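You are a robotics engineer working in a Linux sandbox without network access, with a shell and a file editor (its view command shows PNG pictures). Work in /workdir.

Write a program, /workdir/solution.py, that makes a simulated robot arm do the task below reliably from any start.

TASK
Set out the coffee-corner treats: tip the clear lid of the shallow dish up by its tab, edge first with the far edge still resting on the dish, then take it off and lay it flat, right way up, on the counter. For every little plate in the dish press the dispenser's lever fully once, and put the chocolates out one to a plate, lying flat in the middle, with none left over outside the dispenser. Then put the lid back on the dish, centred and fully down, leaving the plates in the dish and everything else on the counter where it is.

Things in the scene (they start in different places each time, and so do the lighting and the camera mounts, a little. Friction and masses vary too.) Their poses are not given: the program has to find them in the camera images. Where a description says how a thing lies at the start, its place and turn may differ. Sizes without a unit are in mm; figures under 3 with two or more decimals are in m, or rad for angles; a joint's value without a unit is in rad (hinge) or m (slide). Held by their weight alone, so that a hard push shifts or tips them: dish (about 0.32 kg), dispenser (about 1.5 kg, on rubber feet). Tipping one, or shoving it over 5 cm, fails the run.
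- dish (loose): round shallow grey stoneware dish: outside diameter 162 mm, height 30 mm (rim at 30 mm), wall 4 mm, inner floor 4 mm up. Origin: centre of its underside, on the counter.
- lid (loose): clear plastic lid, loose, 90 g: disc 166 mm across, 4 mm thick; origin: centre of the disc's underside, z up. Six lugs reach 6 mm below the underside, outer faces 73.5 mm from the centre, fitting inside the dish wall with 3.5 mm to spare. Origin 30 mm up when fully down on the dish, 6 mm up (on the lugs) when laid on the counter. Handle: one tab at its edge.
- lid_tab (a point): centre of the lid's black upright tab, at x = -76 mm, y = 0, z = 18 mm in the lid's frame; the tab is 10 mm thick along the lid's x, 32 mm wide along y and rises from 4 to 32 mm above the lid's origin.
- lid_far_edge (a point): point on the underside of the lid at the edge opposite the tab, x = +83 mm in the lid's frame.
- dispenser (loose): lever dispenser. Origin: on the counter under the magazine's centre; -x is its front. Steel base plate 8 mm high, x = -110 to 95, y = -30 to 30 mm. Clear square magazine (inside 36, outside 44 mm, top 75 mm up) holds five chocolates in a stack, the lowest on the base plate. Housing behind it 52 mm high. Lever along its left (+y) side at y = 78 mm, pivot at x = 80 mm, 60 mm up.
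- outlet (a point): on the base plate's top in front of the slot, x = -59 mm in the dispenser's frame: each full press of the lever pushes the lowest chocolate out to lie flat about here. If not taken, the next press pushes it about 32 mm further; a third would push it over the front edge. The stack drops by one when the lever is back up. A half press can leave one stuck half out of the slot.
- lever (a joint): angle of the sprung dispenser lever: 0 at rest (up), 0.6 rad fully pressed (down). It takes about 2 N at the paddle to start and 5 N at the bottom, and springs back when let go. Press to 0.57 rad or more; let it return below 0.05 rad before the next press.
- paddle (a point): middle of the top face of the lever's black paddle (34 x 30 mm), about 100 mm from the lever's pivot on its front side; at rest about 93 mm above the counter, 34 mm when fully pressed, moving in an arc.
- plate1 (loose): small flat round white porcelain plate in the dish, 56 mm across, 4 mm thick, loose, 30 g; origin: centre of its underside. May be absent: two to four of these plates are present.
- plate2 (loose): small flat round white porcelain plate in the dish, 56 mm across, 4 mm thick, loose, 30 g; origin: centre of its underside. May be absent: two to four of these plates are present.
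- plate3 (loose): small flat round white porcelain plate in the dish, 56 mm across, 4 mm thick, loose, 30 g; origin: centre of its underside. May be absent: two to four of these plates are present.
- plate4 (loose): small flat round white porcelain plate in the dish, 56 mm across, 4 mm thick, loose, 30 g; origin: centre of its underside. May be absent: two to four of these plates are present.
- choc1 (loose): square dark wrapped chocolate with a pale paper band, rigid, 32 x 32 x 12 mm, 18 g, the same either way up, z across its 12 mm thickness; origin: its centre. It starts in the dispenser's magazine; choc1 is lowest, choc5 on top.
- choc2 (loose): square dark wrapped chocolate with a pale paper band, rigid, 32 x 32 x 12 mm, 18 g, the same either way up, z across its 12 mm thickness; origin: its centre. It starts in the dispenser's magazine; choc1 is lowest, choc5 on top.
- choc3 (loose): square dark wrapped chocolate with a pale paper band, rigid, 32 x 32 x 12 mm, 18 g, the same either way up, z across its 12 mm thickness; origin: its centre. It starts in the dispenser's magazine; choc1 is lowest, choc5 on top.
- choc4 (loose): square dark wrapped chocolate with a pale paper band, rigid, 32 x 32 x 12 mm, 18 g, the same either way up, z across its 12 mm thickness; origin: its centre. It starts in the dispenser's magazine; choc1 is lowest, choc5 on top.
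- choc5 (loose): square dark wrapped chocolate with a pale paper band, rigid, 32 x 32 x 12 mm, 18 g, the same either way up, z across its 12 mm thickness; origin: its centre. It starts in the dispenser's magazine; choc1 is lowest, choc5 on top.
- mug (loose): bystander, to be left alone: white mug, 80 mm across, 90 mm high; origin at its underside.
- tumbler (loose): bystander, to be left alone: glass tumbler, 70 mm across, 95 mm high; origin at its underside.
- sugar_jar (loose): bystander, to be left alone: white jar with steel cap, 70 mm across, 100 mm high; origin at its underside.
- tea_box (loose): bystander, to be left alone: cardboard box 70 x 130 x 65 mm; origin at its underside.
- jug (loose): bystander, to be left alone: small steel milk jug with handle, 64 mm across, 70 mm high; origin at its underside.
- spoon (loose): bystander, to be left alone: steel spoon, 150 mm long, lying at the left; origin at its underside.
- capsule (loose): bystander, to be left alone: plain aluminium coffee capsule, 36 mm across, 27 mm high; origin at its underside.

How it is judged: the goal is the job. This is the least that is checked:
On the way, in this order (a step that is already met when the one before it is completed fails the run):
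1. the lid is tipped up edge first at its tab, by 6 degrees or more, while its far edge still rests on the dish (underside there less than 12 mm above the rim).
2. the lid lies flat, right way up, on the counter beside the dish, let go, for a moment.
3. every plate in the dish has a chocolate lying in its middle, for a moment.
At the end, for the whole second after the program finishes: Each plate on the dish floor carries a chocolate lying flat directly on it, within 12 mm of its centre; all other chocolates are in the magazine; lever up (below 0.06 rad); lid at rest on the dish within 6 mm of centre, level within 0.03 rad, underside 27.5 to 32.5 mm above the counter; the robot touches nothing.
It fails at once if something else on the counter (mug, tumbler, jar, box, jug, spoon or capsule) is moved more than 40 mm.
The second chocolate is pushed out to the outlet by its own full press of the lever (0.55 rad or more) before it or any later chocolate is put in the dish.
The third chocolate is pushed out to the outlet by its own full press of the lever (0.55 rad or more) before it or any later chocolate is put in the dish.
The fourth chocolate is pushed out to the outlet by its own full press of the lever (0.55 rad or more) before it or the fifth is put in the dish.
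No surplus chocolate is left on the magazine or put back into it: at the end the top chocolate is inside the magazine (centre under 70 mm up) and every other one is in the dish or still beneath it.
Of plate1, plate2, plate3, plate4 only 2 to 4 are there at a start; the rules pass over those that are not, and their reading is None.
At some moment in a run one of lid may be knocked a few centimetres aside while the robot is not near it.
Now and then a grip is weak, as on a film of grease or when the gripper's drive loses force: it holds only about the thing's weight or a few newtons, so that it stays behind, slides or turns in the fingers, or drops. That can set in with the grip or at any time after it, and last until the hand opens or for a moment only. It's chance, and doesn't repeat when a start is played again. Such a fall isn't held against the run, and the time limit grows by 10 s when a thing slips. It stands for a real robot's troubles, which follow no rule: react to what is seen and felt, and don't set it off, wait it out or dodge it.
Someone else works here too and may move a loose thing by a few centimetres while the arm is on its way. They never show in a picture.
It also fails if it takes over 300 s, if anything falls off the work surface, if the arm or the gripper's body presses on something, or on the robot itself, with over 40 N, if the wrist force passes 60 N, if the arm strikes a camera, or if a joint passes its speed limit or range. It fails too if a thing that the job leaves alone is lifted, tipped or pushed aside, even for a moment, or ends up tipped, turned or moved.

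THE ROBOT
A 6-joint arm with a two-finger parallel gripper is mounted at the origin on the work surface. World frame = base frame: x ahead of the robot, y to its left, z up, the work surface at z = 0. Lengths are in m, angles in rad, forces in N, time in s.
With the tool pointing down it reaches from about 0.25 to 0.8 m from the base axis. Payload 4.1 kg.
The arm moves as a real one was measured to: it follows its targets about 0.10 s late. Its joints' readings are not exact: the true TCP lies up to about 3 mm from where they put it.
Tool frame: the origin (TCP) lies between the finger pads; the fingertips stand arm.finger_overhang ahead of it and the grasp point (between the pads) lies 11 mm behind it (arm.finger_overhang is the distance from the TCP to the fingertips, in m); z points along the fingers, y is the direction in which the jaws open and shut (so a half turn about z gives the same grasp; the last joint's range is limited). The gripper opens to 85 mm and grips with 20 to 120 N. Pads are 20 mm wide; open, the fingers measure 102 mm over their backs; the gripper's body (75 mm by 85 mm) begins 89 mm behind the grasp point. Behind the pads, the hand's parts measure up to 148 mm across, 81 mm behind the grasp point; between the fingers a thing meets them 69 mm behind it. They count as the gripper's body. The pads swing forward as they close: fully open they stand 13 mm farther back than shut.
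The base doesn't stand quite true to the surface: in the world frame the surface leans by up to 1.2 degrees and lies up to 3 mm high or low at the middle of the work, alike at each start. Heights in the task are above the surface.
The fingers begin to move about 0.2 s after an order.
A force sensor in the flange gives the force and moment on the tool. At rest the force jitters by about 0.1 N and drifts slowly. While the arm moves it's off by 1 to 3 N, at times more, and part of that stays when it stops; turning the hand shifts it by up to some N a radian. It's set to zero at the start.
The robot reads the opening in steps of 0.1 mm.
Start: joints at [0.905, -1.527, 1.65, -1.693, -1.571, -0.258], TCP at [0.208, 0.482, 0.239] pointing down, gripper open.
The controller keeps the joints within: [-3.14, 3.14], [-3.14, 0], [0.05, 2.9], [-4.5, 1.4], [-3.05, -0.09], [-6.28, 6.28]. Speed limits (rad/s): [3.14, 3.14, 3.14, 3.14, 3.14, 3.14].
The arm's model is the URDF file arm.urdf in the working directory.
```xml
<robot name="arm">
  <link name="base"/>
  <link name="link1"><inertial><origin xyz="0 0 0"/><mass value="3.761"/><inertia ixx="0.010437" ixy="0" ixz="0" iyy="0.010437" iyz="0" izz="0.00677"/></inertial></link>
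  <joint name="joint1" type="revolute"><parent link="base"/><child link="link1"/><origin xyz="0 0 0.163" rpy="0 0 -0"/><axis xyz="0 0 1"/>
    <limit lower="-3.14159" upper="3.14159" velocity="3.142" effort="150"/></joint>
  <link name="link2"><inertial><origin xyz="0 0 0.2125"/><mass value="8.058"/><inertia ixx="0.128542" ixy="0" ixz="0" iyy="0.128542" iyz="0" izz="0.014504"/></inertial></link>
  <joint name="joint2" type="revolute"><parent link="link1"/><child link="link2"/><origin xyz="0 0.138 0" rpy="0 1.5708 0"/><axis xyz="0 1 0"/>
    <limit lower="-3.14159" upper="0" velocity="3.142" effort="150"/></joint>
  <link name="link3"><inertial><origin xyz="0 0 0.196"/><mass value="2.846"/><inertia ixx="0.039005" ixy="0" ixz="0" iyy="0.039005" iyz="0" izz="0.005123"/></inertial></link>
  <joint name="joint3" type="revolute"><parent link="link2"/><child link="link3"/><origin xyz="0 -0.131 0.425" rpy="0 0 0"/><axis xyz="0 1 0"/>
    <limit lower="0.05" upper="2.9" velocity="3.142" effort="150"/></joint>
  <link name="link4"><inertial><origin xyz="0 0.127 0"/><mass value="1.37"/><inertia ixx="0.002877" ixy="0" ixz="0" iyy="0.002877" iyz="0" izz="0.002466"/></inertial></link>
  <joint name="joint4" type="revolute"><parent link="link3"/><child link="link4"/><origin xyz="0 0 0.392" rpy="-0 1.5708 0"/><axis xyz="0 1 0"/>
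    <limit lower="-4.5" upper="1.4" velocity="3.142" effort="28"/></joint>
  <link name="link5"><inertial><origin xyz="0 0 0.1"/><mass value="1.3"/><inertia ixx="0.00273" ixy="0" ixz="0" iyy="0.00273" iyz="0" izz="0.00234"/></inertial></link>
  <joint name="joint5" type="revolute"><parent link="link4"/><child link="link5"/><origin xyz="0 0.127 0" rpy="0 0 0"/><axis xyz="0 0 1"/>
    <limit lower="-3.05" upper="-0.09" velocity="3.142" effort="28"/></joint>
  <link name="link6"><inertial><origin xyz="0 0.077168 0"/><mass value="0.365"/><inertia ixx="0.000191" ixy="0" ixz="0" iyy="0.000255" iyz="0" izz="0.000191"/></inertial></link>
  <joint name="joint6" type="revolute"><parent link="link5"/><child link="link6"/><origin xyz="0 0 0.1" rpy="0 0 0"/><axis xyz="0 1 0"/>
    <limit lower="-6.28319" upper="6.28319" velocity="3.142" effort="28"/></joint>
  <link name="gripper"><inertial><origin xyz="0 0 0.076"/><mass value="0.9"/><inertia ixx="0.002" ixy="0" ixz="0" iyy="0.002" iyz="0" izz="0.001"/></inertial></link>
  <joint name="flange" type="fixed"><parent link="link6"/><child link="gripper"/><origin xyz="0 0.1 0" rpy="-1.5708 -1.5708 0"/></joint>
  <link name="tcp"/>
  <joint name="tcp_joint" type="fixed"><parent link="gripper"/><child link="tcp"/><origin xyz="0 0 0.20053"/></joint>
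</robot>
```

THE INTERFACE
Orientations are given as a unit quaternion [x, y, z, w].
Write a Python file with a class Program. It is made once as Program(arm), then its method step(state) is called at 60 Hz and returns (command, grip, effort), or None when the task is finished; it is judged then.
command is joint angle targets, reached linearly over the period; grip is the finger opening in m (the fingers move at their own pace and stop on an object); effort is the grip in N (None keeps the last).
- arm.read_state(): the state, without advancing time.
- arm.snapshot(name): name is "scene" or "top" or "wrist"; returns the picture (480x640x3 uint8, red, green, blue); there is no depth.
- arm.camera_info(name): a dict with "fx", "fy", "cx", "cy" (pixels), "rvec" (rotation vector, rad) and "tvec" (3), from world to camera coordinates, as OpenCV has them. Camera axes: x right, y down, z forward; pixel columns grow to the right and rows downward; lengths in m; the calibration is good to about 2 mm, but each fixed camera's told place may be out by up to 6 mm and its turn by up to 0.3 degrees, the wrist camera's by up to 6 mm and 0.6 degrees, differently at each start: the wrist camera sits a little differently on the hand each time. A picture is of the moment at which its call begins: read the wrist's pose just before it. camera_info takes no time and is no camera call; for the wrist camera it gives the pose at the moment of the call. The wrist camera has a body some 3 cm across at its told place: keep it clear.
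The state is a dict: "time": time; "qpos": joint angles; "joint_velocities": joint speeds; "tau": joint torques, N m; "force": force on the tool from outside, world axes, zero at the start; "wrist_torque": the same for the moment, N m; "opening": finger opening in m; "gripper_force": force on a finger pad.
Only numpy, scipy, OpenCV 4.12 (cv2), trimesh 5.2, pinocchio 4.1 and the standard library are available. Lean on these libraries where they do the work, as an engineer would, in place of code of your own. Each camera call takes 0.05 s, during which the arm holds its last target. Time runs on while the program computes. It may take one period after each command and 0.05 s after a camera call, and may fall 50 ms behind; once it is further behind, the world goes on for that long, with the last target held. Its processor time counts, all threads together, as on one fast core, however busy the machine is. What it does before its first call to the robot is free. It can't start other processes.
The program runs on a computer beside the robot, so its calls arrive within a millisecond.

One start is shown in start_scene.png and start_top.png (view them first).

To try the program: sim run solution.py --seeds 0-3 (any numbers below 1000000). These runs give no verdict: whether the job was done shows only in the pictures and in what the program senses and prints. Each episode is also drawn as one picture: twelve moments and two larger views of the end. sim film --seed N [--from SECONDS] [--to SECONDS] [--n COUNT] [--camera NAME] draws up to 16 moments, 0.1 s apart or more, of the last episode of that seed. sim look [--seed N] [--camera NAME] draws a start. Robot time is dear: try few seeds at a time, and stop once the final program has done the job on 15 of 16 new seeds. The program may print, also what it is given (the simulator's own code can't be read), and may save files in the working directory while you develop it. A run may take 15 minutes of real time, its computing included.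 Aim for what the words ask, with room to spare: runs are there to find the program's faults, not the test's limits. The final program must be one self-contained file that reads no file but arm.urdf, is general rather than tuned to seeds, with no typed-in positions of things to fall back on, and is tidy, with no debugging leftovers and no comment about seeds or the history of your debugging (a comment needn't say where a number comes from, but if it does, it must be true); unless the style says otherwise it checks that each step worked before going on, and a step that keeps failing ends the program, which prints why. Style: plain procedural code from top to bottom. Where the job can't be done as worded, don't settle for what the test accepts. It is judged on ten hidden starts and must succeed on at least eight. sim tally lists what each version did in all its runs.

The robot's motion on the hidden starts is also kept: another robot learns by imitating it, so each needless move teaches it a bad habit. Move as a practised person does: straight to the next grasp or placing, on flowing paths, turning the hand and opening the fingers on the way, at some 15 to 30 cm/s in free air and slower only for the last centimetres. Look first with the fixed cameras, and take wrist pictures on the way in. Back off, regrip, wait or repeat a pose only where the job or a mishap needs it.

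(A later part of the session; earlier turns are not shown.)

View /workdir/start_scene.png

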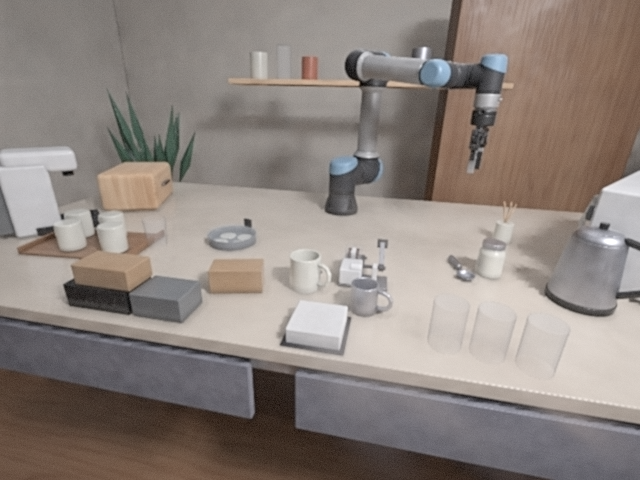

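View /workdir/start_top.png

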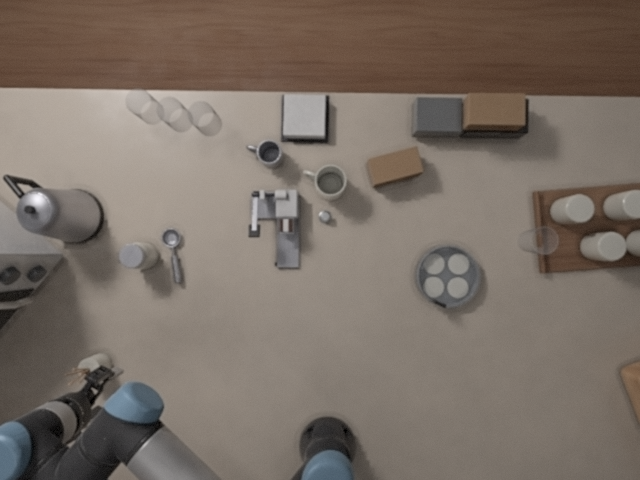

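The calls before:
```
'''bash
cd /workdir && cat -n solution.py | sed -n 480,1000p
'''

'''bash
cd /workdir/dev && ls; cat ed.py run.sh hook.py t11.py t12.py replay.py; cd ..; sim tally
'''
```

```text
   480	    outward = top.mean(axis=1)[:, :2]
   481	    in_view = np.flatnonzero((outward * (eye[:2] - outward)).sum(axis=1) > 0)
   482	    best = guess, 0.0
   483	    for at_foot in product((False, True), repeat=len(in_view)):
   484	        edges = top.copy()
   485	        edges[in_view[list(at_foot)], :, 2] = solid[:, 2].min()
   486	        fit = fit_edges(view, [(image, least, edges), *marks], guess, spread, reaches)
   487	        best = max(best, fit, key=lambda fit: fit[1])
   488	        if best[1] > 0.95:
   489	            break
   490	    return best
   491	
   492	
   493	# ---------------------------------------------------------------- finding things
   494	
   495	def dish_shape(x, y):
   496	    r = np.hypot(x, y)
   497	    return (r > 0.05) & (r < 0.079), (r > 0.085) & (r < 0.1)
   498	
   499	
   500	def plate_shape(x, y):
   501	    r = np.hypot(x, y)
   502	    return (r > 0.022) & (r < 0.0275), (r > 0.0285) & (r < 0.033)
   503	
   504	
   505	def tab_shape(x, y):
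   506	    return (abs(x) < 0.0051) & (abs(y) < 0.016), ((abs(x) > 0.007) | (abs(y) > 0.02)) & (abs(x) < 0.014) & (abs(y) < 0.025)
   507	
   508	
   509	def choc_shape(x, y):
   510	    inside = (abs(x) < 0.016) & (abs(y) < 0.016)
   511	    strips = inside & (abs(y) > 0.006)
   512	    return strips, (inside & ~strips) | (~inside & (abs(x) < 0.0205) & (abs(y) < 0.0205))
   513	
   514	
   515	def dispenser_shape(x, y):
   516	    def within(margin):
   517	        return (x < 0.095 + margin) & (y > -0.03 - margin) & (
   518	            (x > -0.11 - margin) & (y < 0.03 + margin) | (x > 0.025 - margin) & (y < 0.1 + margin))
   519	    return within(0), within(0.02) & ~within(0)
   520	
   521	
   522	def calibrate_wrist_camera():
   523	    """Find how the wrist camera really sits from the open finger pads in its picture."""
   524	    view = take_picture("wrist")
   525	    edges = transform(view.matrix @ view.hand, PAD_EDGES)
   526	    view.matrix, view.seen = np.eye(4), np.ones_like(view.seen)
   527	    outlines = [(-view.light, 0.05, edges)]
   528	    starts = [make_pose(x, y) for x, y in product((-0.004, 0, 0.004), repeat=2)]
   529	    rough = [fit_edges(view, outlines, start, [0.003] * 3 + [0] * 3, (10, 5, 3)) for start in starts]
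   530	    fix, agreement = fit_edges(view, outlines, max(rough, key=lambda fit: fit[1])[0], [0.003] * 3 + [0.005] * 3, (3, 2, 2))
   531	    if agreement < 0.5:
   532	        raise Failure("the finger pads are not where they should be in the wrist picture")
   533	    robot.camera_fix = frame(fix)
   534	
   535	
   536	def tab_shift(view, axis, around=0.0):
   537	    """How far the held tab is from where it is thought to be along one axis of the hand, by the foot of its end."""
   538	    view = SimpleNamespace(**{**vars(view), "matrix": view.matrix @ view.hand, "seen": np.ones_like(view.seen)})
   539	    foot = placed(robot.held.in_hand, [TAB_X, 0, 0.004]) + lines_mm((16, 4, 0), (16, -4, 0))
   540	    direction = np.eye(6)[axis]
   541	    shift, agreement = fit_edges(view, [(-view.light, 0.1, foot)], around * direction, 0.01 * direction, (11, 4, 2))
   542	    return shift[axis] if agreement > 0.5 else 0.0
   543	
   544	
   545	def bluer_than_counter(view):
   546	    return np.clip(view.cool - scene.counter_cool, 0, 0.09)
   547	
   548	
   549	def see_dish(view, radius=0.07, covered=False):
   550	    """Find the dish by its rim, or by the edge of the lid that covers it; what is in it moves with it."""
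   551	    def fit(solid, guess, reaches):
   552	        outlines = [(view.cool, 0.012, silhouette(view, solid, guess))]
   553	        return fit_edges(view, outlines, guess, [0.005, 0.005, 0.0003, 0, 0, 0], reaches)
   554	
   555	    contrast, found = match(view, bluer_than_counter(view), dish_shape, 0.1, scene.dish, radius, 0.02, 0.004)[0]
   556	    found = make_pose(*found[:2])
   557	    pose, agreement = fit(DISH_RIM, scene.dish, (4, 2))
   558	    if agreement < 0.8:
   559	        other = fit(LID_ON_DISH if covered else DISH, found, (16, 8, 4, 2))
   560	        fits = [(pose, agreement), other, fit(DISH_RIM, other[0], (4, 2)), fit(DISH_RIM, found, (16, 8, 4, 2))]
   561	        pose, agreement = max(fits, key=lambda candidate: candidate[1])
   562	    if contrast < 0.03 or agreement < (0.5 if covered else 0.65):
   563	        return False
   564	    shift = make_pose(*pose[:2]) - scene.dish
   565	    for plate in scene.plates:
   566	        plate.pose = plate.pose + shift
   567	        if plate.choc is not None:
   568	            plate.choc = plate.choc + shift
   569	    scene.dish = scene.dish + shift
   570	    return True
   571	
   572	
   573	def see_plates(view):
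   574	    """Update the plates that are in view and add any not known yet."""
   575	    for contrast, pose in match(view, view.light, plate_shape, 0.035, scene.dish, 0.052, PLATE_TOP, 0.002, count=4):
   576	        pose[2] = 0.004
   577	        outlines = [(view.light, 0.06, silhouette(view, PLATE, pose))]
   578	        pose, agreement = fit_edges(view, outlines, pose, [0.003, 0.003, 0.001, 0, 0, 0], (4, 2))
   579	        if contrast < 0.1 or agreement < 0.7:
   580	            continue
   581	        known = [plate for plate in scene.plates if apart(plate.pose, pose) < 0.035]
   582	        if known:
   583	            min(known, key=lambda plate: apart(plate.pose, pose)).pose = pose
   584	        else:
   585	            scene.plates.append(SimpleNamespace(pose=pose, choc=None))
   586	
   587	
   588	def see_dish_and_plates(view, covered=False):
   589	    if not see_dish(view, covered=covered):
   590	        return False
   591	    see_plates(view)
   592	    return True
   593	
   594	
   595	def see_dispenser(view, radius=0.06, turn=0.3, cell=0.005):
   596	    yaws = scene.dispenser[5] + np.arange(-turn, turn + 0.01, 0.1)
   597	    contrast, pose = match(view, bluer_than_counter(view), dispenser_shape, 0.16, scene.dispenser, radius, 0.012,
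   598	                           cell, yaws)[0]
   599	    pose[2] = 0
   600	    outlines = [(view.cool, 0.012, BASE_PLATE_EDGES), (-view.light, 0.1, silhouette(view, PADDLE, pose))]
   601	    pose, agreement = fit_edges(view, outlines, pose, [0.006, 0.006, 0.002, 0, 0, 0.06], (12, 8, 4, 2))
   602	    if contrast < 0.025 or agreement < 0.4:
   603	        return False
   604	    scene.dispenser = make_pose(*pose[:2], yaw=pose[5])
   605	    return True
   606	
   607	
   608	def resting_lid(pose):
   609	    """How a lid with this place and turn lies: on the dish, leaning on it, or on the counter."""
   610	    distance = apart(pose, scene.dish)
   611	    if distance > DISH_RADIUS + LID_RADIUS:
   612	        return make_pose(*pose[:2], LUG, yaw=pose[5])
   613	    if distance < DISH_RADIUS:
   614	        return make_pose(*pose[:2], RIM + (LUG / 2 if distance > 0.008 else 0), yaw=pose[5])
   615	    slope = (RIM - LUG / 2) / (distance - DISH_RADIUS + LID_RADIUS)
   616	    uphill = relative(make_pose(*pose[:2], yaw=pose[5]), scene.dish)[:2] / distance * slope
   617	    return make_pose(*pose[:2], LUG / 2 + slope * LID_RADIUS, uphill[1], -uphill[0], pose[5])
   618	
   619	
   620	def see_lid(view, radius=0.08, turn=0.8):
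   621	    """Find the clear lid by its black tab."""
   622	    middle, eye = placed(scene.lid, [TAB_X, 0, 0.024]), np.linalg.inv(view.matrix)[:3, 3]
   623	    yaws = scene.lid[5] + np.arange(-turn, turn + 0.01, 0.2)
   624	    guesses = []
   625	    for contrast, tab in match(view, -view.light, tab_shape, 0.03, middle, radius, middle[2], 0.002, yaws, count=2):
   626	        height = placed(resting_lid(compose(tab, make_pose(x=-TAB_X))), [TAB_X, 0, 0.024])[2]
   627	        tab[:3] = eye + (tab[:3] - eye) * (eye[2] - height) / (eye[2] - tab[2])
   628	        if contrast > 0.2:
   629	            guesses.append(resting_lid(compose(tab, make_pose(x=-TAB_X))))
   630	    for lid in guesses + [scene.lid]:
   631	        tab, agreement = fit_block(view, -view.light, 0.1, TAB - [TAB_X, 0, 0], compose(lid, make_pose(x=TAB_X)),
   632	                                   [0.005, 0.005, 0.0005, 0, 0, 0.12], (12, 6, 3, 2))
   633	        if agreement > 0.6:
   634	            scene.lid = resting_lid(compose(tab, make_pose(x=-TAB_X)))
   635	            return True
   636	    return False
   637	
   638	
   639	def floor_under(point):
   640	    """Height of what a chocolate at this point would lie on."""
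   641	    x, y = relative(scene.dispenser, make_pose(*point[:2]))[:2]
   642	    if -0.11 < x < 0.095 and (abs(y) < 0.03 or (x > 0.025 and 0 < y < 0.1)):
   643	        return 0.008
   644	    if apart(point, scene.dish) < DISH_RADIUS:
   645	        return PLATE_TOP
   646	    return LUG + 0.004 if apart(point, scene.lid) < LID_RADIUS else 0.0
   647	
   648	
   649	def see_choc(view, radius=0.05):
   650	    """Find the chocolate that is neither in the magazine nor on its plate yet."""
   651	    served = [placed(plate.choc, CHOC) for plate in scene.plates if plate.choc is not None]
   652	    view = hiding(view, [placed(scene.dispenser, MAGAZINE), *served])
   653	    yaws, cell = np.arange(12) * np.pi / 12, 0.002 if radius < 0.1 else 0.003
   654	    for contrast, pose in match(view, view.red, choc_shape, 0.029, scene.choc, radius, 0.017, cell, yaws, count=4):
   655	        if contrast < 0.045:
   656	            break
   657	        pose[2] = floor_under(pose) + 0.006
   658	        pose, agreement = fit_block(view, view.red, 0.015, CHOC, pose, [0.004, 0.004, 0.001, 0, 0, 0.15], (6, 3, 2),
   659	                                    [(view.light, 0.1, CHOC_BAND)])
   660	        if agreement > 0.5:
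   661	            scene.choc = make_pose(*pose[:2], floor_under(pose) + 0.006, yaw=pose[5])
   662	            return True
   663	    return False
   664	
   665	
   666	def find_tab_on_dish(top, side):
   667	    """Turn the lid on the dish to where both fixed cameras see something dark at its tab."""
   668	    lids = [scene.dish + make_pose(z=RIM, yaw=yaw) for yaw in np.radians(np.arange(-180, 180, 3))]
   669	
   670	    def light(view, spots, shifts=((0, 0, 0),)):
   671	        points = np.array([placed(lid, spots) for lid in lids])
   672	        return np.min([sample(view.light, project(view, points + shift)).mean(axis=1) for shift in shifts], axis=0)
   673	
   674	    on_top = light(top, box_mm((-78, -74), (-11, 0, 11), (24,)))
   675	    outside = light(top, box_mm((-88,), (-10, 0, 10), (32,)))
   676	    on_face = light(side, box_mm((-76,), (-9, 0, 9), (14, 24)), box_mm((0,), range(-10, 11, 5), (-5, 0, 5)))
   677	    scene.lid = lids[np.argmin(on_top - 0.3 * outside + on_face)]
   678	
   679	
   680	def survey():
   681	    """Find the dish, its lid and plates, the dispenser and everything else from above."""
   682	    view = take_picture("top")
   683	    middle = make_pose(x=0.5)
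   684	    scene.dish, scene.dispenser, scene.plates = middle, middle, []
   685	    points = grid(middle, 0.7, 0.008, 0.01)
   686	    pixels = project(view, points)
   687	    in_reach = (apart(points, [0, 0]) < 0.8) & (points[..., 0] > 0.1)
   688	    cool, red = sample(view.cool, pixels), sample(view.red, pixels)
   689	    scene.counter_cool = np.median(cool[in_reach])
   690	    if not see_dish(view, 0.48, covered=True):
   691	        raise Failure("the dish is not to be seen")
   692	    see_plates(view)
   693	    if not see_dispenser(hiding(view, [placed(scene.dish, DISH)]), 0.48, 0.8, 0.008):
   694	        raise Failure("the dispenser is not to be seen")
   695	
   696	    find_tab_on_dish(view, take_picture("scene"))
   697	
   698	    bare = np.where(abs(cool - scene.counter_cool) < 0.045, cool, scene.counter_cool)
   699	    odd = (cool - cv2.GaussianBlur(bare, (0, 0), 8) > 0.014) | (red - np.median(red[in_reach]) > 0.04)
   700	    x, y, _ = np.moveaxis(transform(np.linalg.inv(frame(scene.dispenser)), points), 2, 0)
   701	    known = np.any(dispenser_shape(x, y), axis=0) | (apart(points, scene.dish) < 0.097)
   702	    known |= (abs(x - 0.02) < 0.07) & (abs(y - 0.07) < 0.055)
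   703	    odd = cv2.morphologyEx((odd & ~known).astype(np.uint8), cv2.MORPH_OPEN, np.ones((2, 2)))
   704	    things = points[(odd > 0) & (points[..., 0] > 0) & (apart(points, [0, 0]) < 0.85)]
   705	    scene.bystanders = np.c_[things[:, :2], np.full(len(things), BYSTANDER_HEIGHT)]
   706	    scene.free = points[(odd == 0) & in_reach]
   707	    scene.dish_from_top = scene.dish
   708	
   709	
   710	def correct_survey():
   711	    """Take out the top camera's offset, which shows once the wrist camera has seen the dish too."""
   712	    shift = scene.dish - scene.dish_from_top
   713	    if apart(shift, [0, 0]) < 0.018:
   714	        scene.dispenser = scene.dispenser + shift
   715	        scene.bystanders, scene.free = scene.bystanders + shift[:3], scene.free + shift[:3]
   716	        robot.top_fix = robot.top_fix @ frame(-shift)
   717	    scene.dish_from_top = scene.dish
   718	
   719	
   720	# ---------------------------------------------------------------- keeping clear
   721	
   722	DISPENSER_TOPS = np.vstack([box_mm(range(-22, 23, 11), range(-22, 23, 11), (75,)),
   723	                            box_mm(range(-30, 96, 10), (63, 78, 93), (99,)),
   724	                            box_mm(range(25, 96, 14), range(-30, 61, 15), (72,))])
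   725	
   726	
   727	def obstacles():
   728	    """Points on the tops of the things that the hand has to clear."""
   729	    points = [scene.bystanders, placed(scene.dispenser, DISPENSER_TOPS), placed(scene.dish, drum_mm(78, (30,), 60))]
   730	    if not (robot.held and robot.held.solid is TAB):
   731	        points.append(placed(scene.lid, TAB))
   732	    return np.vstack(points)
   733	
   734	
   735	def safe_height(hand, points):
   736	    """How high the fingertips must be here for the hand and its load to clear everything."""
   737	    needed = points[:, 2] - 2 * np.maximum(apart(points, hand) - 0.036, 0)
   738	    if robot.held and robot.held.solid is TAB:
   739	        lid = compose(hand * [1, 1, 1, 0, 0, 1], robot.held.in_hand)
   740	        hanging = hand[2] - lid[2] + LUG + max(robot.held.slid, 0.015 * robot.held.loosened)
   741	        under_lid = points[:, 2] + hanging - 6 * np.maximum(apart(points, lid) - LID_RADIUS - 0.008, 0)
   742	        needed = np.maximum(needed, under_lid)
   743	    return needed.max(initial=0) + HEADROOM
   744	
   745	
   746	def clearance(hand, opening, points):
   747	    """Least horizontal gap between the hand and upright things whose tops are these points."""
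   748	    local = transform(np.linalg.inv(frame(hand)), points[apart(points, hand) < 0.12])
   749	    gap = 1.0
   750	    for part in hand_parts(opening):
   751	        low, high = part.min(axis=0), part.max(axis=0)
   752	        near = local[local[:, 2] > low[2], :2]
   753	        gap = np.maximum(low[:2] - near, near - high[:2]).max(axis=1).min(initial=gap)
   754	    return gap
   755	
   756	
   757	def roomy_pose(hands, opening):
   758	    """Of these hand poses, the one with room for the fingers that needs the least turning."""
   759	    outline = box_mm((-16, 0, 16), (-16, 0, 16), (6,))
   760	    points = np.vstack([obstacles()] + [placed(plate.choc, outline) for plate in scene.plates if plate.choc is not None])
   761	
   762	    def merit(hand):
   763	        turn = abs(hand[5] - robot.goal[5])
   764	        return min(clearance(hand, opening, points), 0.004) - 0.001 * turn - 0.001 * (turn > 0.2)
   765	
   766	    return max(hands, key=merit)
   767	
   768	
   769	def place_for_lid():
   770	    """A free patch of counter near the dish, in easy reach and off the chocolates' way."""
   771	    spots = scene.free[apart(scene.free, scene.dish) < 0.4][::3]
   772	    tabs = spots + placed(make_pose(yaw=scene.lid[5]), [TAB_X, 0, 0])
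   773	    spots = spots[(apart(tabs, [0, 0]) > 0.29) & (apart(tabs, [0, 0]) < 0.7)]
   774	    plate = placed(scene.dispenser, box_mm((-110, -70, -30), (-30, 30), (8,)))
   775	    room = KDTree(np.vstack([obstacles(), plate])[:, :2]).query(spots[:, :2])[0] - LID_RADIUS
   776	    way = np.linspace(placed(scene.dispenser, OUTLET), scene.dish[:3], 30)
   777	    off_way = KDTree(way[:, :2]).query(spots[:, :2])[0] - LID_RADIUS
   778	    cost = apart(spots, scene.dish) + 0.4 * apart(spots, scene.dispenser)
   779	    elbow_room = KDTree(scene.bystanders[:, :2]).query(spots[:, :2])[0] - LID_RADIUS
   780	    cost += 6 * np.maximum(0.055 - room, 0) + 2 * np.maximum(0.09 - elbow_room, 0) + 3 * np.maximum(0.03 - off_way, 0)
   781	    cost[room < 0.015] = np.inf
   782	    if not np.isfinite(cost.min(initial=np.inf)):
   783	        raise Failure("there is no room on the counter for the lid")
   784	    return make_pose(*spots[cost.argmin(), :2], LUG, yaw=scene.lid[5])
   785	
   786	
   787	# ---------------------------------------------------------------- reaching
   788	
   789	def hand_for(pose):
   790	    """The hand pose that puts the held thing at this pose."""
   791	    return pose_of(frame(pose) @ np.linalg.inv(frame(robot.held.in_hand)), robot.goal[5])
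   792	
   793	
   794	def steer(target):
   795	    """Bend the motion under way towards a corrected target; return the size of the correction."""
   796	    change = (target - robot.goal) * [1, 1, 0, 1, 1, 1]
   797	    stroke(change)
   798	    return max(np.linalg.norm(change[:2]), 0.04 * abs(change[5]))
   799	
   800	
   801	def approach(aim, see, above, look_early=False):
   802	    """Fly to just above aim(), correcting it from wrist pictures taken on the way in.
   803	
   804	    Returns whether the target was seen, with the hand still moving so that the descent can follow on.
   805	    """
   806	    travel(aim() + make_pose(z=above))
   807	    if look_early and time_left() > 1.0:
   808	        yield from arrive(early=0.75)
   809	        see((yield from glance()))
   810	        yield from tick()
   811	        steer(aim())
   812	    missed = False
   813	    for _ in range(TRIES):
   814	        yield from arrive(early=0.3)
   815	        if see((yield from glance())):
   816	            yield from tick()
   817	            if apart(aim(), robot.goal) > 0.03:
   818	                travel(aim() + make_pose(z=above))
   819	            elif steer(aim()) < 0.012:
   820	                return True
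   821	        elif missed:
   822	            break
   823	        else:
   824	            missed = True
   825	            travel(compose(robot.goal, make_pose(x=-0.04, z=0.04)))
   826	            yield from arrive()
   827	    yield from arrive()
   828	    return False
   829	
   830	
   831	def rise_to(height):
   832	    """Start straight up, levelling the hand, and return in time for the next move to follow on."""
   833	    stroke(np.r_[robot.goal[:2], height, 0, 0, robot.goal[5]] - robot.goal, VERTICAL)
   834	    yield from arrive(early=0.27)
   835	
   836	
   837	def look_around(see):
   838	    """After a loss: look from higher up with the wrist camera, then swing aside for the top camera."""
   839	    spot = robot.goal * [1, 1, 0, 0, 0, 1]
   840	    travel(compose(spot, make_pose(x=-0.02, z=0.2)))
   841	    yield from arrive()
   842	    if see(take_picture("wrist"), 0.15):
   843	        return True
   844	    bearing = np.arctan2(spot[1], spot[0])
   845	    for swing in (-0.9, 0.7):
   846	        aside = bearing + swing * np.sign(bearing)
   847	        travel(make_pose(0.35 * np.cos(aside), 0.35 * np.sin(aside), 0.25, yaw=spot[5]))
   848	        yield from arrive()
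   849	        if see(take_picture("top"), 0.3):
   850	            return True
   851	    return False
   852	
   853	
   854	def note_slip(what):
   855	    """Stop, and return the pose that the thing had when it left the fingers."""
   856	    print(f"the {what} slipped")
   857	    pose = compose(hand_now(), robot.held.in_hand)
   858	    robot.held = None
   859	    brake()
   860	    return pose
   861	
   862	
   863	# ---------------------------------------------------------------- the lid
   864	
   865	def find_lost_lid():
   866	    if not (yield from look_around(lambda view, radius: see_lid(view, radius, turn=1.4))):
   867	        raise Failure("the lid is not to be found")
   868	
   869	
   870	def see_lid_and_dish(view):
   871	    if apart(scene.lid, scene.dish) < DISH_RADIUS:
   872	        before = scene.dish
   873	        see_dish_and_plates(view, covered=True)
   874	        scene.lid = scene.lid + scene.dish - before
   875	    return see_lid(view)
   876	
   877	
   878	def grip_lid():
   879	    """Take the tab across its thickness, so that the pads carry the lid's moment."""
   880	    def aim():
   881	        return pose_of(frame(scene.lid) @ frame(scene.tab_grip), robot.goal[5])
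   882	
   883	    for _ in range(TRIES):
   884	        robot.grip = 0.055
   885	        if not (yield from approach(aim, see_lid_and_dish, above=0.05, look_early=True)):
   886	            yield from find_lost_lid()
   887	        elif (yield from lower_to(aim()[2], early=0.05)):
   888	            if (yield from grasp(0.01, TAB, relative(scene.tab_grip, make_pose()))):
   889	                robot.held.in_hand[0] += tab_shift(take_picture("wrist"), axis=0)
   890	                return
   891	            yield from release(0.055)
   892	    raise Failure("the lid's tab cannot be gripped")
   893	
   894	
   895	def check_slide(view):
   896	    """Note how far the lid has slid down the fingers."""
   897	    slid = -tab_shift(view, axis=2, around=-0.01)
   898	    robot.held.slid = slid if slid > 0.0015 else 0.0
   899	
   900	
   901	def tip_lid():
   902	    """Swing the tab up about the dish's far rim; if the lid stays behind, lower it again."""
   903	    hinge = compose(compose(robot.goal, robot.held.in_hand), make_pose(x=DISH_RADIUS))
   904	    tipped = compose(compose(hinge, make_pose(pitch=TIP_ANGLE)), make_pose(x=-DISH_RADIUS))
   905	    swing = hand_for(tipped) - robot.goal
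   906	    stroke(swing, 0.07)
   907	    yield from arrive(early=0.15)
   908	    check_slide((yield from glance()))
   909	    if robot.held.slid > 0.012:
   910	        stroke(-swing * (1 - robot.held.slid / swing[2]), 0.03)
   911	        yield from arrive()
   912	        raise Slipped
   913	
   914	
   915	def set_lid_down(aim, onto_dish):
   916	    """Carry the lid to aim(), lower it until it rests and let go; return how much too high it rested."""
   917	    def see(view):
   918	        check_slide(view)
   919	        return see_dish(view) if onto_dish else True
   920	
   921	    yield from rise_to(max(robot.goal[2] + 0.01, RIM + LUG + TAB_GRIP_Z + HEADROOM))
   922	    if not (yield from approach(lambda: hand_for(aim()), see, above=0.04)):
   923	        raise Failure("the lid's place is not to be seen")
   924	    wanted = hand_for(aim())[2]
   925	    slack = TAB_TOP - TAB_GRIP_Z if robot.held.loosened else robot.held.slid + 0.006
   926	    felt = yield from touch_down(wanted, 0.002, 0.01, slack)
   927	    too_high = 0.0 if felt is None else felt - wanted - robot.held.slid
   928	    scene.lid = resting_lid(compose(robot.goal, robot.held.in_hand))
   929	    yield from release(0.035)
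   930	    yield from rise_to(robot.goal[2] + 0.06)
   931	    return too_high
   932	
   933	
   934	def open_dish():
   935	    side = min((-np.pi / 2, np.pi / 2), key=lambda turn: abs(scene.lid[5] + turn - robot.goal[5])
   936	               + 2 * abs(scene.lid[5] + turn - scene.dispenser[5]))
   937	    scene.tab_grip = make_pose(x=TAB_X, z=TAB_GRIP_Z, yaw=side)
   938	    for _ in range(TRIES):
   939	        yield from grip_lid()
   940	        correct_survey()
   941	        spot = place_for_lid()
   942	        try:
   943	            if apart(scene.lid, scene.dish) < 0.02:
   944	                yield from tip_lid()
   945	            yield from set_lid_down(lambda: spot, onto_dish=False)
   946	            if not see_lid((yield from glance()), 0.03):
   947	                yield from find_lost_lid()
   948	            if apart(scene.lid, scene.dish) > DISH_RADIUS + LID_RADIUS + 0.01:
   949	                return
   950	        except Slipped:
   951	            scene.lid = resting_lid(note_slip("lid"))
   952	            yield from release(0.055)
   953	    raise Failure("the lid cannot be laid on the counter")
   954	
   955	
   956	def close_dish():
   957	    for _ in range(TRIES):
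   958	        yield from grip_lid()
   959	        turn = make_pose(z=RIM, yaw=scene.lid[5])
   960	        try:
   961	            too_high = yield from set_lid_down(lambda: scene.dish + turn, onto_dish=True)
   962	            yield from arrive()
   963	            if see_lid(take_picture("wrist"), 0.03) and apart(scene.lid, scene.dish) < 0.0045 and too_high < 0.004:
   964	                return
   965	            print("the lid is not seated")
   966	        except Slipped:
   967	            scene.lid = resting_lid(note_slip("lid"))
   968	            yield from release(0.055)
   969	    raise Failure("the lid cannot be seated on the dish")
   970	
   971	
   972	# ---------------------------------------------------------------- the chocolates
   973	
   974	def dispense():
   975	    """Push the paddle down to its stop with the shut fingers, and let it come up again."""
   976	    def aim():
   977	        return pose_of(frame(scene.dispenser) @ frame(make_pose(*PRESS_SPOT, PADDLE_UP)), robot.goal[5])
   978	
   979	    robot.grip = 0.0
   980	    for _ in range(TRIES):
   981	        if (yield from approach(aim, see_dispenser, above=0.025)):
   982	            felt = yield from touch_down(PADDLE_DOWN, 0.004, 0.02)
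   983	            yield from rise_to(0.085)
   984	            if felt is not None and felt < PADDLE_DOWN + 0.003:
   985	                scene.choc = compose(scene.dispenser, make_pose(*OUTLET))
   986	                return
   987	            print("the lever did not reach its stop")
   988	    raise Failure("the lever cannot be pressed fully")
   989	
   990	
   991	def empty_plates():
   992	    return [plate for plate in scene.plates if plate.choc is None]
   993	
   994	
   995	def find_lost_choc():
   996	    if not (yield from look_around(see_choc)):
   997	        raise Failure("a chocolate is not to be found")
   998	
   999	
  1000	def pick_choc():
```

```text
base.py
common.py
ed.py
ends.py
grips.py
hook.py
inject.py
off.py
plot.py
probe0.py
probe1.py
replay.py
run.sh
runi.sh
show.py
t1.py
t10.py
t11.py
t12.py
t2.py
t3.py
t4.py
t5.py
t6.py
t7.py
t8.py
t9.py
vis.py
s=open('/workdir/solution.py').read()
def rep(a,b):
    global s
    assert s.count(a)==1,(s.count(a),a)
    s=s.replace(a,b)
def between(a,b,new):
    global s
    i=s.index(a);j=s.index(b,i);s=s[:i]+new+s[j:]
def done(): open('/workdir/solution.py','w').write(s)
#!/bin/bash
cd /workdir; cat solution.py dev/hook.py > logged.py
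sim run logged.py --seeds $1 | tee /tmp/out.txt
awk '/^seed [0-9]+:/{s=$2; sub(":","",s)} /log [0-9]+/{system("mv data/run_" $NF ".pkl data/seed_" s ".pkl")}' /tmp/out.txt


# ======== development logging, appended by dev/run.sh
import pickle as _pk, time as _tm, os as _os
_id = f"{_tm.time_ns() % 10**12}"
_f = open(f"/workdir/data/run_{_id}.pkl", "wb")
def _put(*r): _pk.dump(r, _f); _f.flush()
class _Arm:
    def __init__(s, a): s.a = a; s.finger_overhang = a.finger_overhang; s.read_state = a.read_state
    def camera_info(s, n): s.ci = s.a.camera_info(n); s.st = s.a.read_state(); return s.ci
    def snapshot(s, n):
        im = s.a.snapshot(n)
        _put("pic", n, im, s.ci, s.st, robot.held and dict(vars(robot.held)), robot.camera_fix, {k: v for k, v in vars(scene).items() if k not in ("free", "bystanders")})
        return im
_fit = fit_edges
def fit_edges(view, outlines, guess, *a, **k):
    r = _fit(view, outlines, guess, *a, **k)
    _put("fit", [project(view, placed(r[0], e)) for _, _, e in outlines], r, __import__("sys")._getframe(1 + (__import__("sys")._getframe(1).f_code.co_name == "fit_block")).f_code.co_name)
    return r
def _trace(name):
    g = globals()[name]
    def w(*a, **k):
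        _put("ev", robot.state["time"], ">" + name, [x for x in a if isinstance(x, float)])
        r = yield from g(*a, **k)
        _put("ev", robot.state["time"], "<" + name, (r, robot.goal.copy()))
        return r
    globals()[name] = w
for _n in "glance_ grip_lid tip_lid set_lid_down dispense pick_choc put_choc touch_down grasp approach look_around lower_to".split():
    if _n in globals(): _trace(_n)
_P = Program
class Program(_P):
    def __init__(s, arm):
        print("log", _id); _P.__init__(s, _Arm(arm))
    def step(s, st):
        r = _P.step(s, st)
        _put("st", st, target_at(robot.clock), hand_now(), robot.grip)
        return r
from replay import *
out=[]
for seed in sys.argv[1:]:
    P=pictures(load(seed));so.set_up_arm(Arm({'state':P[0][0][4]}));p=P[-1][0]
    robot.arm=Arm({'state':p[4],p[1]:p[2:4]});robot.held=None;robot.camera_fix=p[6];vars(scene).update(copy.deepcopy(p[7]));v=so.take_picture('wrist');so.see_lid(v,.03)
    o=cv2.resize(p[2],None,fx=2,fy=2,interpolation=cv2.INTER_CUBIC);c=cv2.resize(cv2.cvtColor(np.clip(100+(v.cool-np.median(v.cool))*1300,0,255).astype('u1'),cv2.COLOR_GRAY2RGB),None,fx=2,fy=2)
    for im in (o,c):
      for pts,col in ((so.placed(scene.lid,so.drum_mm(83,(4,))),(255,0,0)),(so.placed(scene.dish,so.DISH_RIM),(0,255,0))):
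        for q in so.project(v,pts): cv2.circle(im,tuple((q*2+.5).round().astype(int)),2,col,-1)
    cv2.putText(o,seed,(500,160),0,1,(255,255,0),2);print(seed,(scene.lid-scene.dish)[:2]*1e3)
    out.append(np.vstack([o[120:820,480:1240],c[120:820,480:1240]]))
save('m3.png',np.hstack(out))
from replay import *
np.set_printoptions(precision=1)
EDGE=so.drum_mm(83,(0,4),48);out=[]
for seed in sys.argv[1:]:
    P=pictures(load(seed));so.set_up_arm(Arm({'state':P[0][0][4]}));print('seed',seed,'cam',so.pose_of(P[-1][0][6])*1e3)
    for n,(p,f) in enumerate(P):
        if p[1]!='wrist' or p[4]['time']<.5: continue
        robot.arm=Arm({'state':p[4],p[1]:p[2:4]});robot.held=None;robot.camera_fix=p[6];vars(scene).update(copy.deepcopy(p[7]));v=so.take_picture('wrist')
        cool=cv2.GaussianBlur(v.cool,(0,0),1.0)
        if p[5] and p[5]['width']<.02:
            g=so.pose_of(v.hand@so.frame(p[5]['in_hand']))
            if so.apart(g,scene.dish)<.02: continue
            FITS.clear();r=[]
            for sp in ([.003,.003,0,0,0,0],[.003,.003,.003,0,0,0]):
                q,a=so.fit_edges(v,[(cool,.003,so.silhouette(v,EDGE,g))],g,sp,(8,4,2));r.append((so.relative(g,q)[:3]*1e3,round(a,2)))
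            print('   held',p[4]['time'],'on counter' if so.apart(g,scene.dish)>.17 else '',*r)
        elif n==len(P)-1:
            d0=scene.dish;so.see_lid(v,.03);g=scene.lid
            q,a=so.fit_edges(v,[(v.cool,.012,so.silhouette(v,so.DISH_RIM,d0))],d0,[.003,.003,0,0,0,0],(4,2))
            loc=lambda x:so.relative(so.make_pose(*d0[:2],yaw=g[5]),x)[:2]*1e3
            print('   end: tab-lid',loc(g),'dish now',loc(q),round(a,2))
from off import *
from show import load,pictures
import copy
def replay(seed,kinds=None,t0=0,t1=999):
    P=pictures(load(seed));so.set_up_arm(Arm({'state':P[0][0][4]}));out=[]
    for p,f in P:
        t=p[4]['time']
        if t<.5 or not t0<=t<=t1: continue
        names={g[3] if g[3]!='fit_block' else 'fits' if len(g[1])==1 else 'find_chocs' for g in f}
        robot.arm=Arm({'state':p[4],p[1]:p[2:4]});robot.held=p[5] and so.SimpleNamespace(**p[5]);robot.camera_fix=p[6]
        if robot.held: robot.held.solid=so.TAB if robot.held.width<.02 else so.CHOC
        vars(scene).update(copy.deepcopy(p[7]));FITS.clear();v=so.take_picture(p[1]);msg=''
        if robot.held and robot.held.width<.02: msg+=f' dx {so.tab_shift(v,0)*1e3:.1f} dz {so.tab_shift(v,2,-.01)*1e3:.1f}'
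        if names&{'see_dish','fit'}:
            n=len(FITS);cov=not robot.held;r=so.see_dish(v,covered=cov);msg+=f' dish {cov} {r} {scene.dish[:2]*1e3} {[round(float(x[3][1]),2) for x in FITS[n:]]}'
            so.see_plates(v);msg+=f' plates {np.mean([p.pose[:2] for p in scene.plates],0)*1e3}'
        if names&{'fits','see_lid'}:
            n=len(FITS);r=so.see_lid(v);msg+=f' lid {r} {scene.lid[:3]*1e3} {scene.lid[5]:.3f} {[round(float(x[3][1]),2) for x in FITS[n:]]}'
        if 'see_dispenser' in names:
            r=so.see_dispenser(v);msg+=f' disp {r} {FITS[-1][3][0]} {FITS[-1][3][1]:.2f}'
        if names&{'find_chocs','see_choc'}:
            n=len(FITS);r=so.see_choc(v);msg+=f' choc {r} {scene.choc[:3]*1e3} {[round(float(x[3][1]),2) for x in FITS[n:]]}'
        print(f'{t:.2f}',p[1],msg);out.append((t,overlay(p[2],FITS,2)))
    return out
if __name__=='__main__':
    np.set_printoptions(precision=1)
    o=replay(sys.argv[1],None,*map(float,sys.argv[2:4]))
    ts=list(map(float,sys.argv[4:]))
    if ts: save('m.png',mosaic([im[200:800,250:950] for t,im in o if min(abs(t-x) for x in ts)<.03],3))
version 1, dev/probe0.py: 24 runs, on seeds 0-23; peak wrist force 0 N, highest fall 0 mm, largest shift of a thing to be left alone 0 mm
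version 2, dev/probe1.py: 1 runs, on seeds 1; peak wrist force 62 N, highest fall 2 mm, largest shift of a thing to be left alone 0 mm
version 3, dev/probe1.py: 1 runs, on seeds 1; peak wrist force 14 N, highest fall 2 mm, largest shift of a thing to be left alone 0 mm
version 4, logged.py: 1 runs, on seeds 1; peak wrist force 14 N, highest fall 1 mm, largest shift of a thing to be left alone 0 mm
version 5, logged.py: 3 runs, on seeds 0,2-3; peak wrist force 15 N, highest fall 2 mm, largest shift of a thing to be left alone 0 mm
version 6, logged.py: 4 runs, on seeds 4-7; peak wrist force 14 N, highest fall 22 mm, largest shift of a thing to be left alone 0 mm
version 7, dropping.py: 3 runs, on seeds 8-10; peak wrist force 62 N, highest fall 77 mm, largest shift of a thing to be left alone 0 mm
version 8, dropping.py: 3 runs, on seeds 8,11,15; peak wrist force 16 N, highest fall 88 mm, largest shift of a thing to be left alone 0 mm
The program as it stands hasn't run.
```

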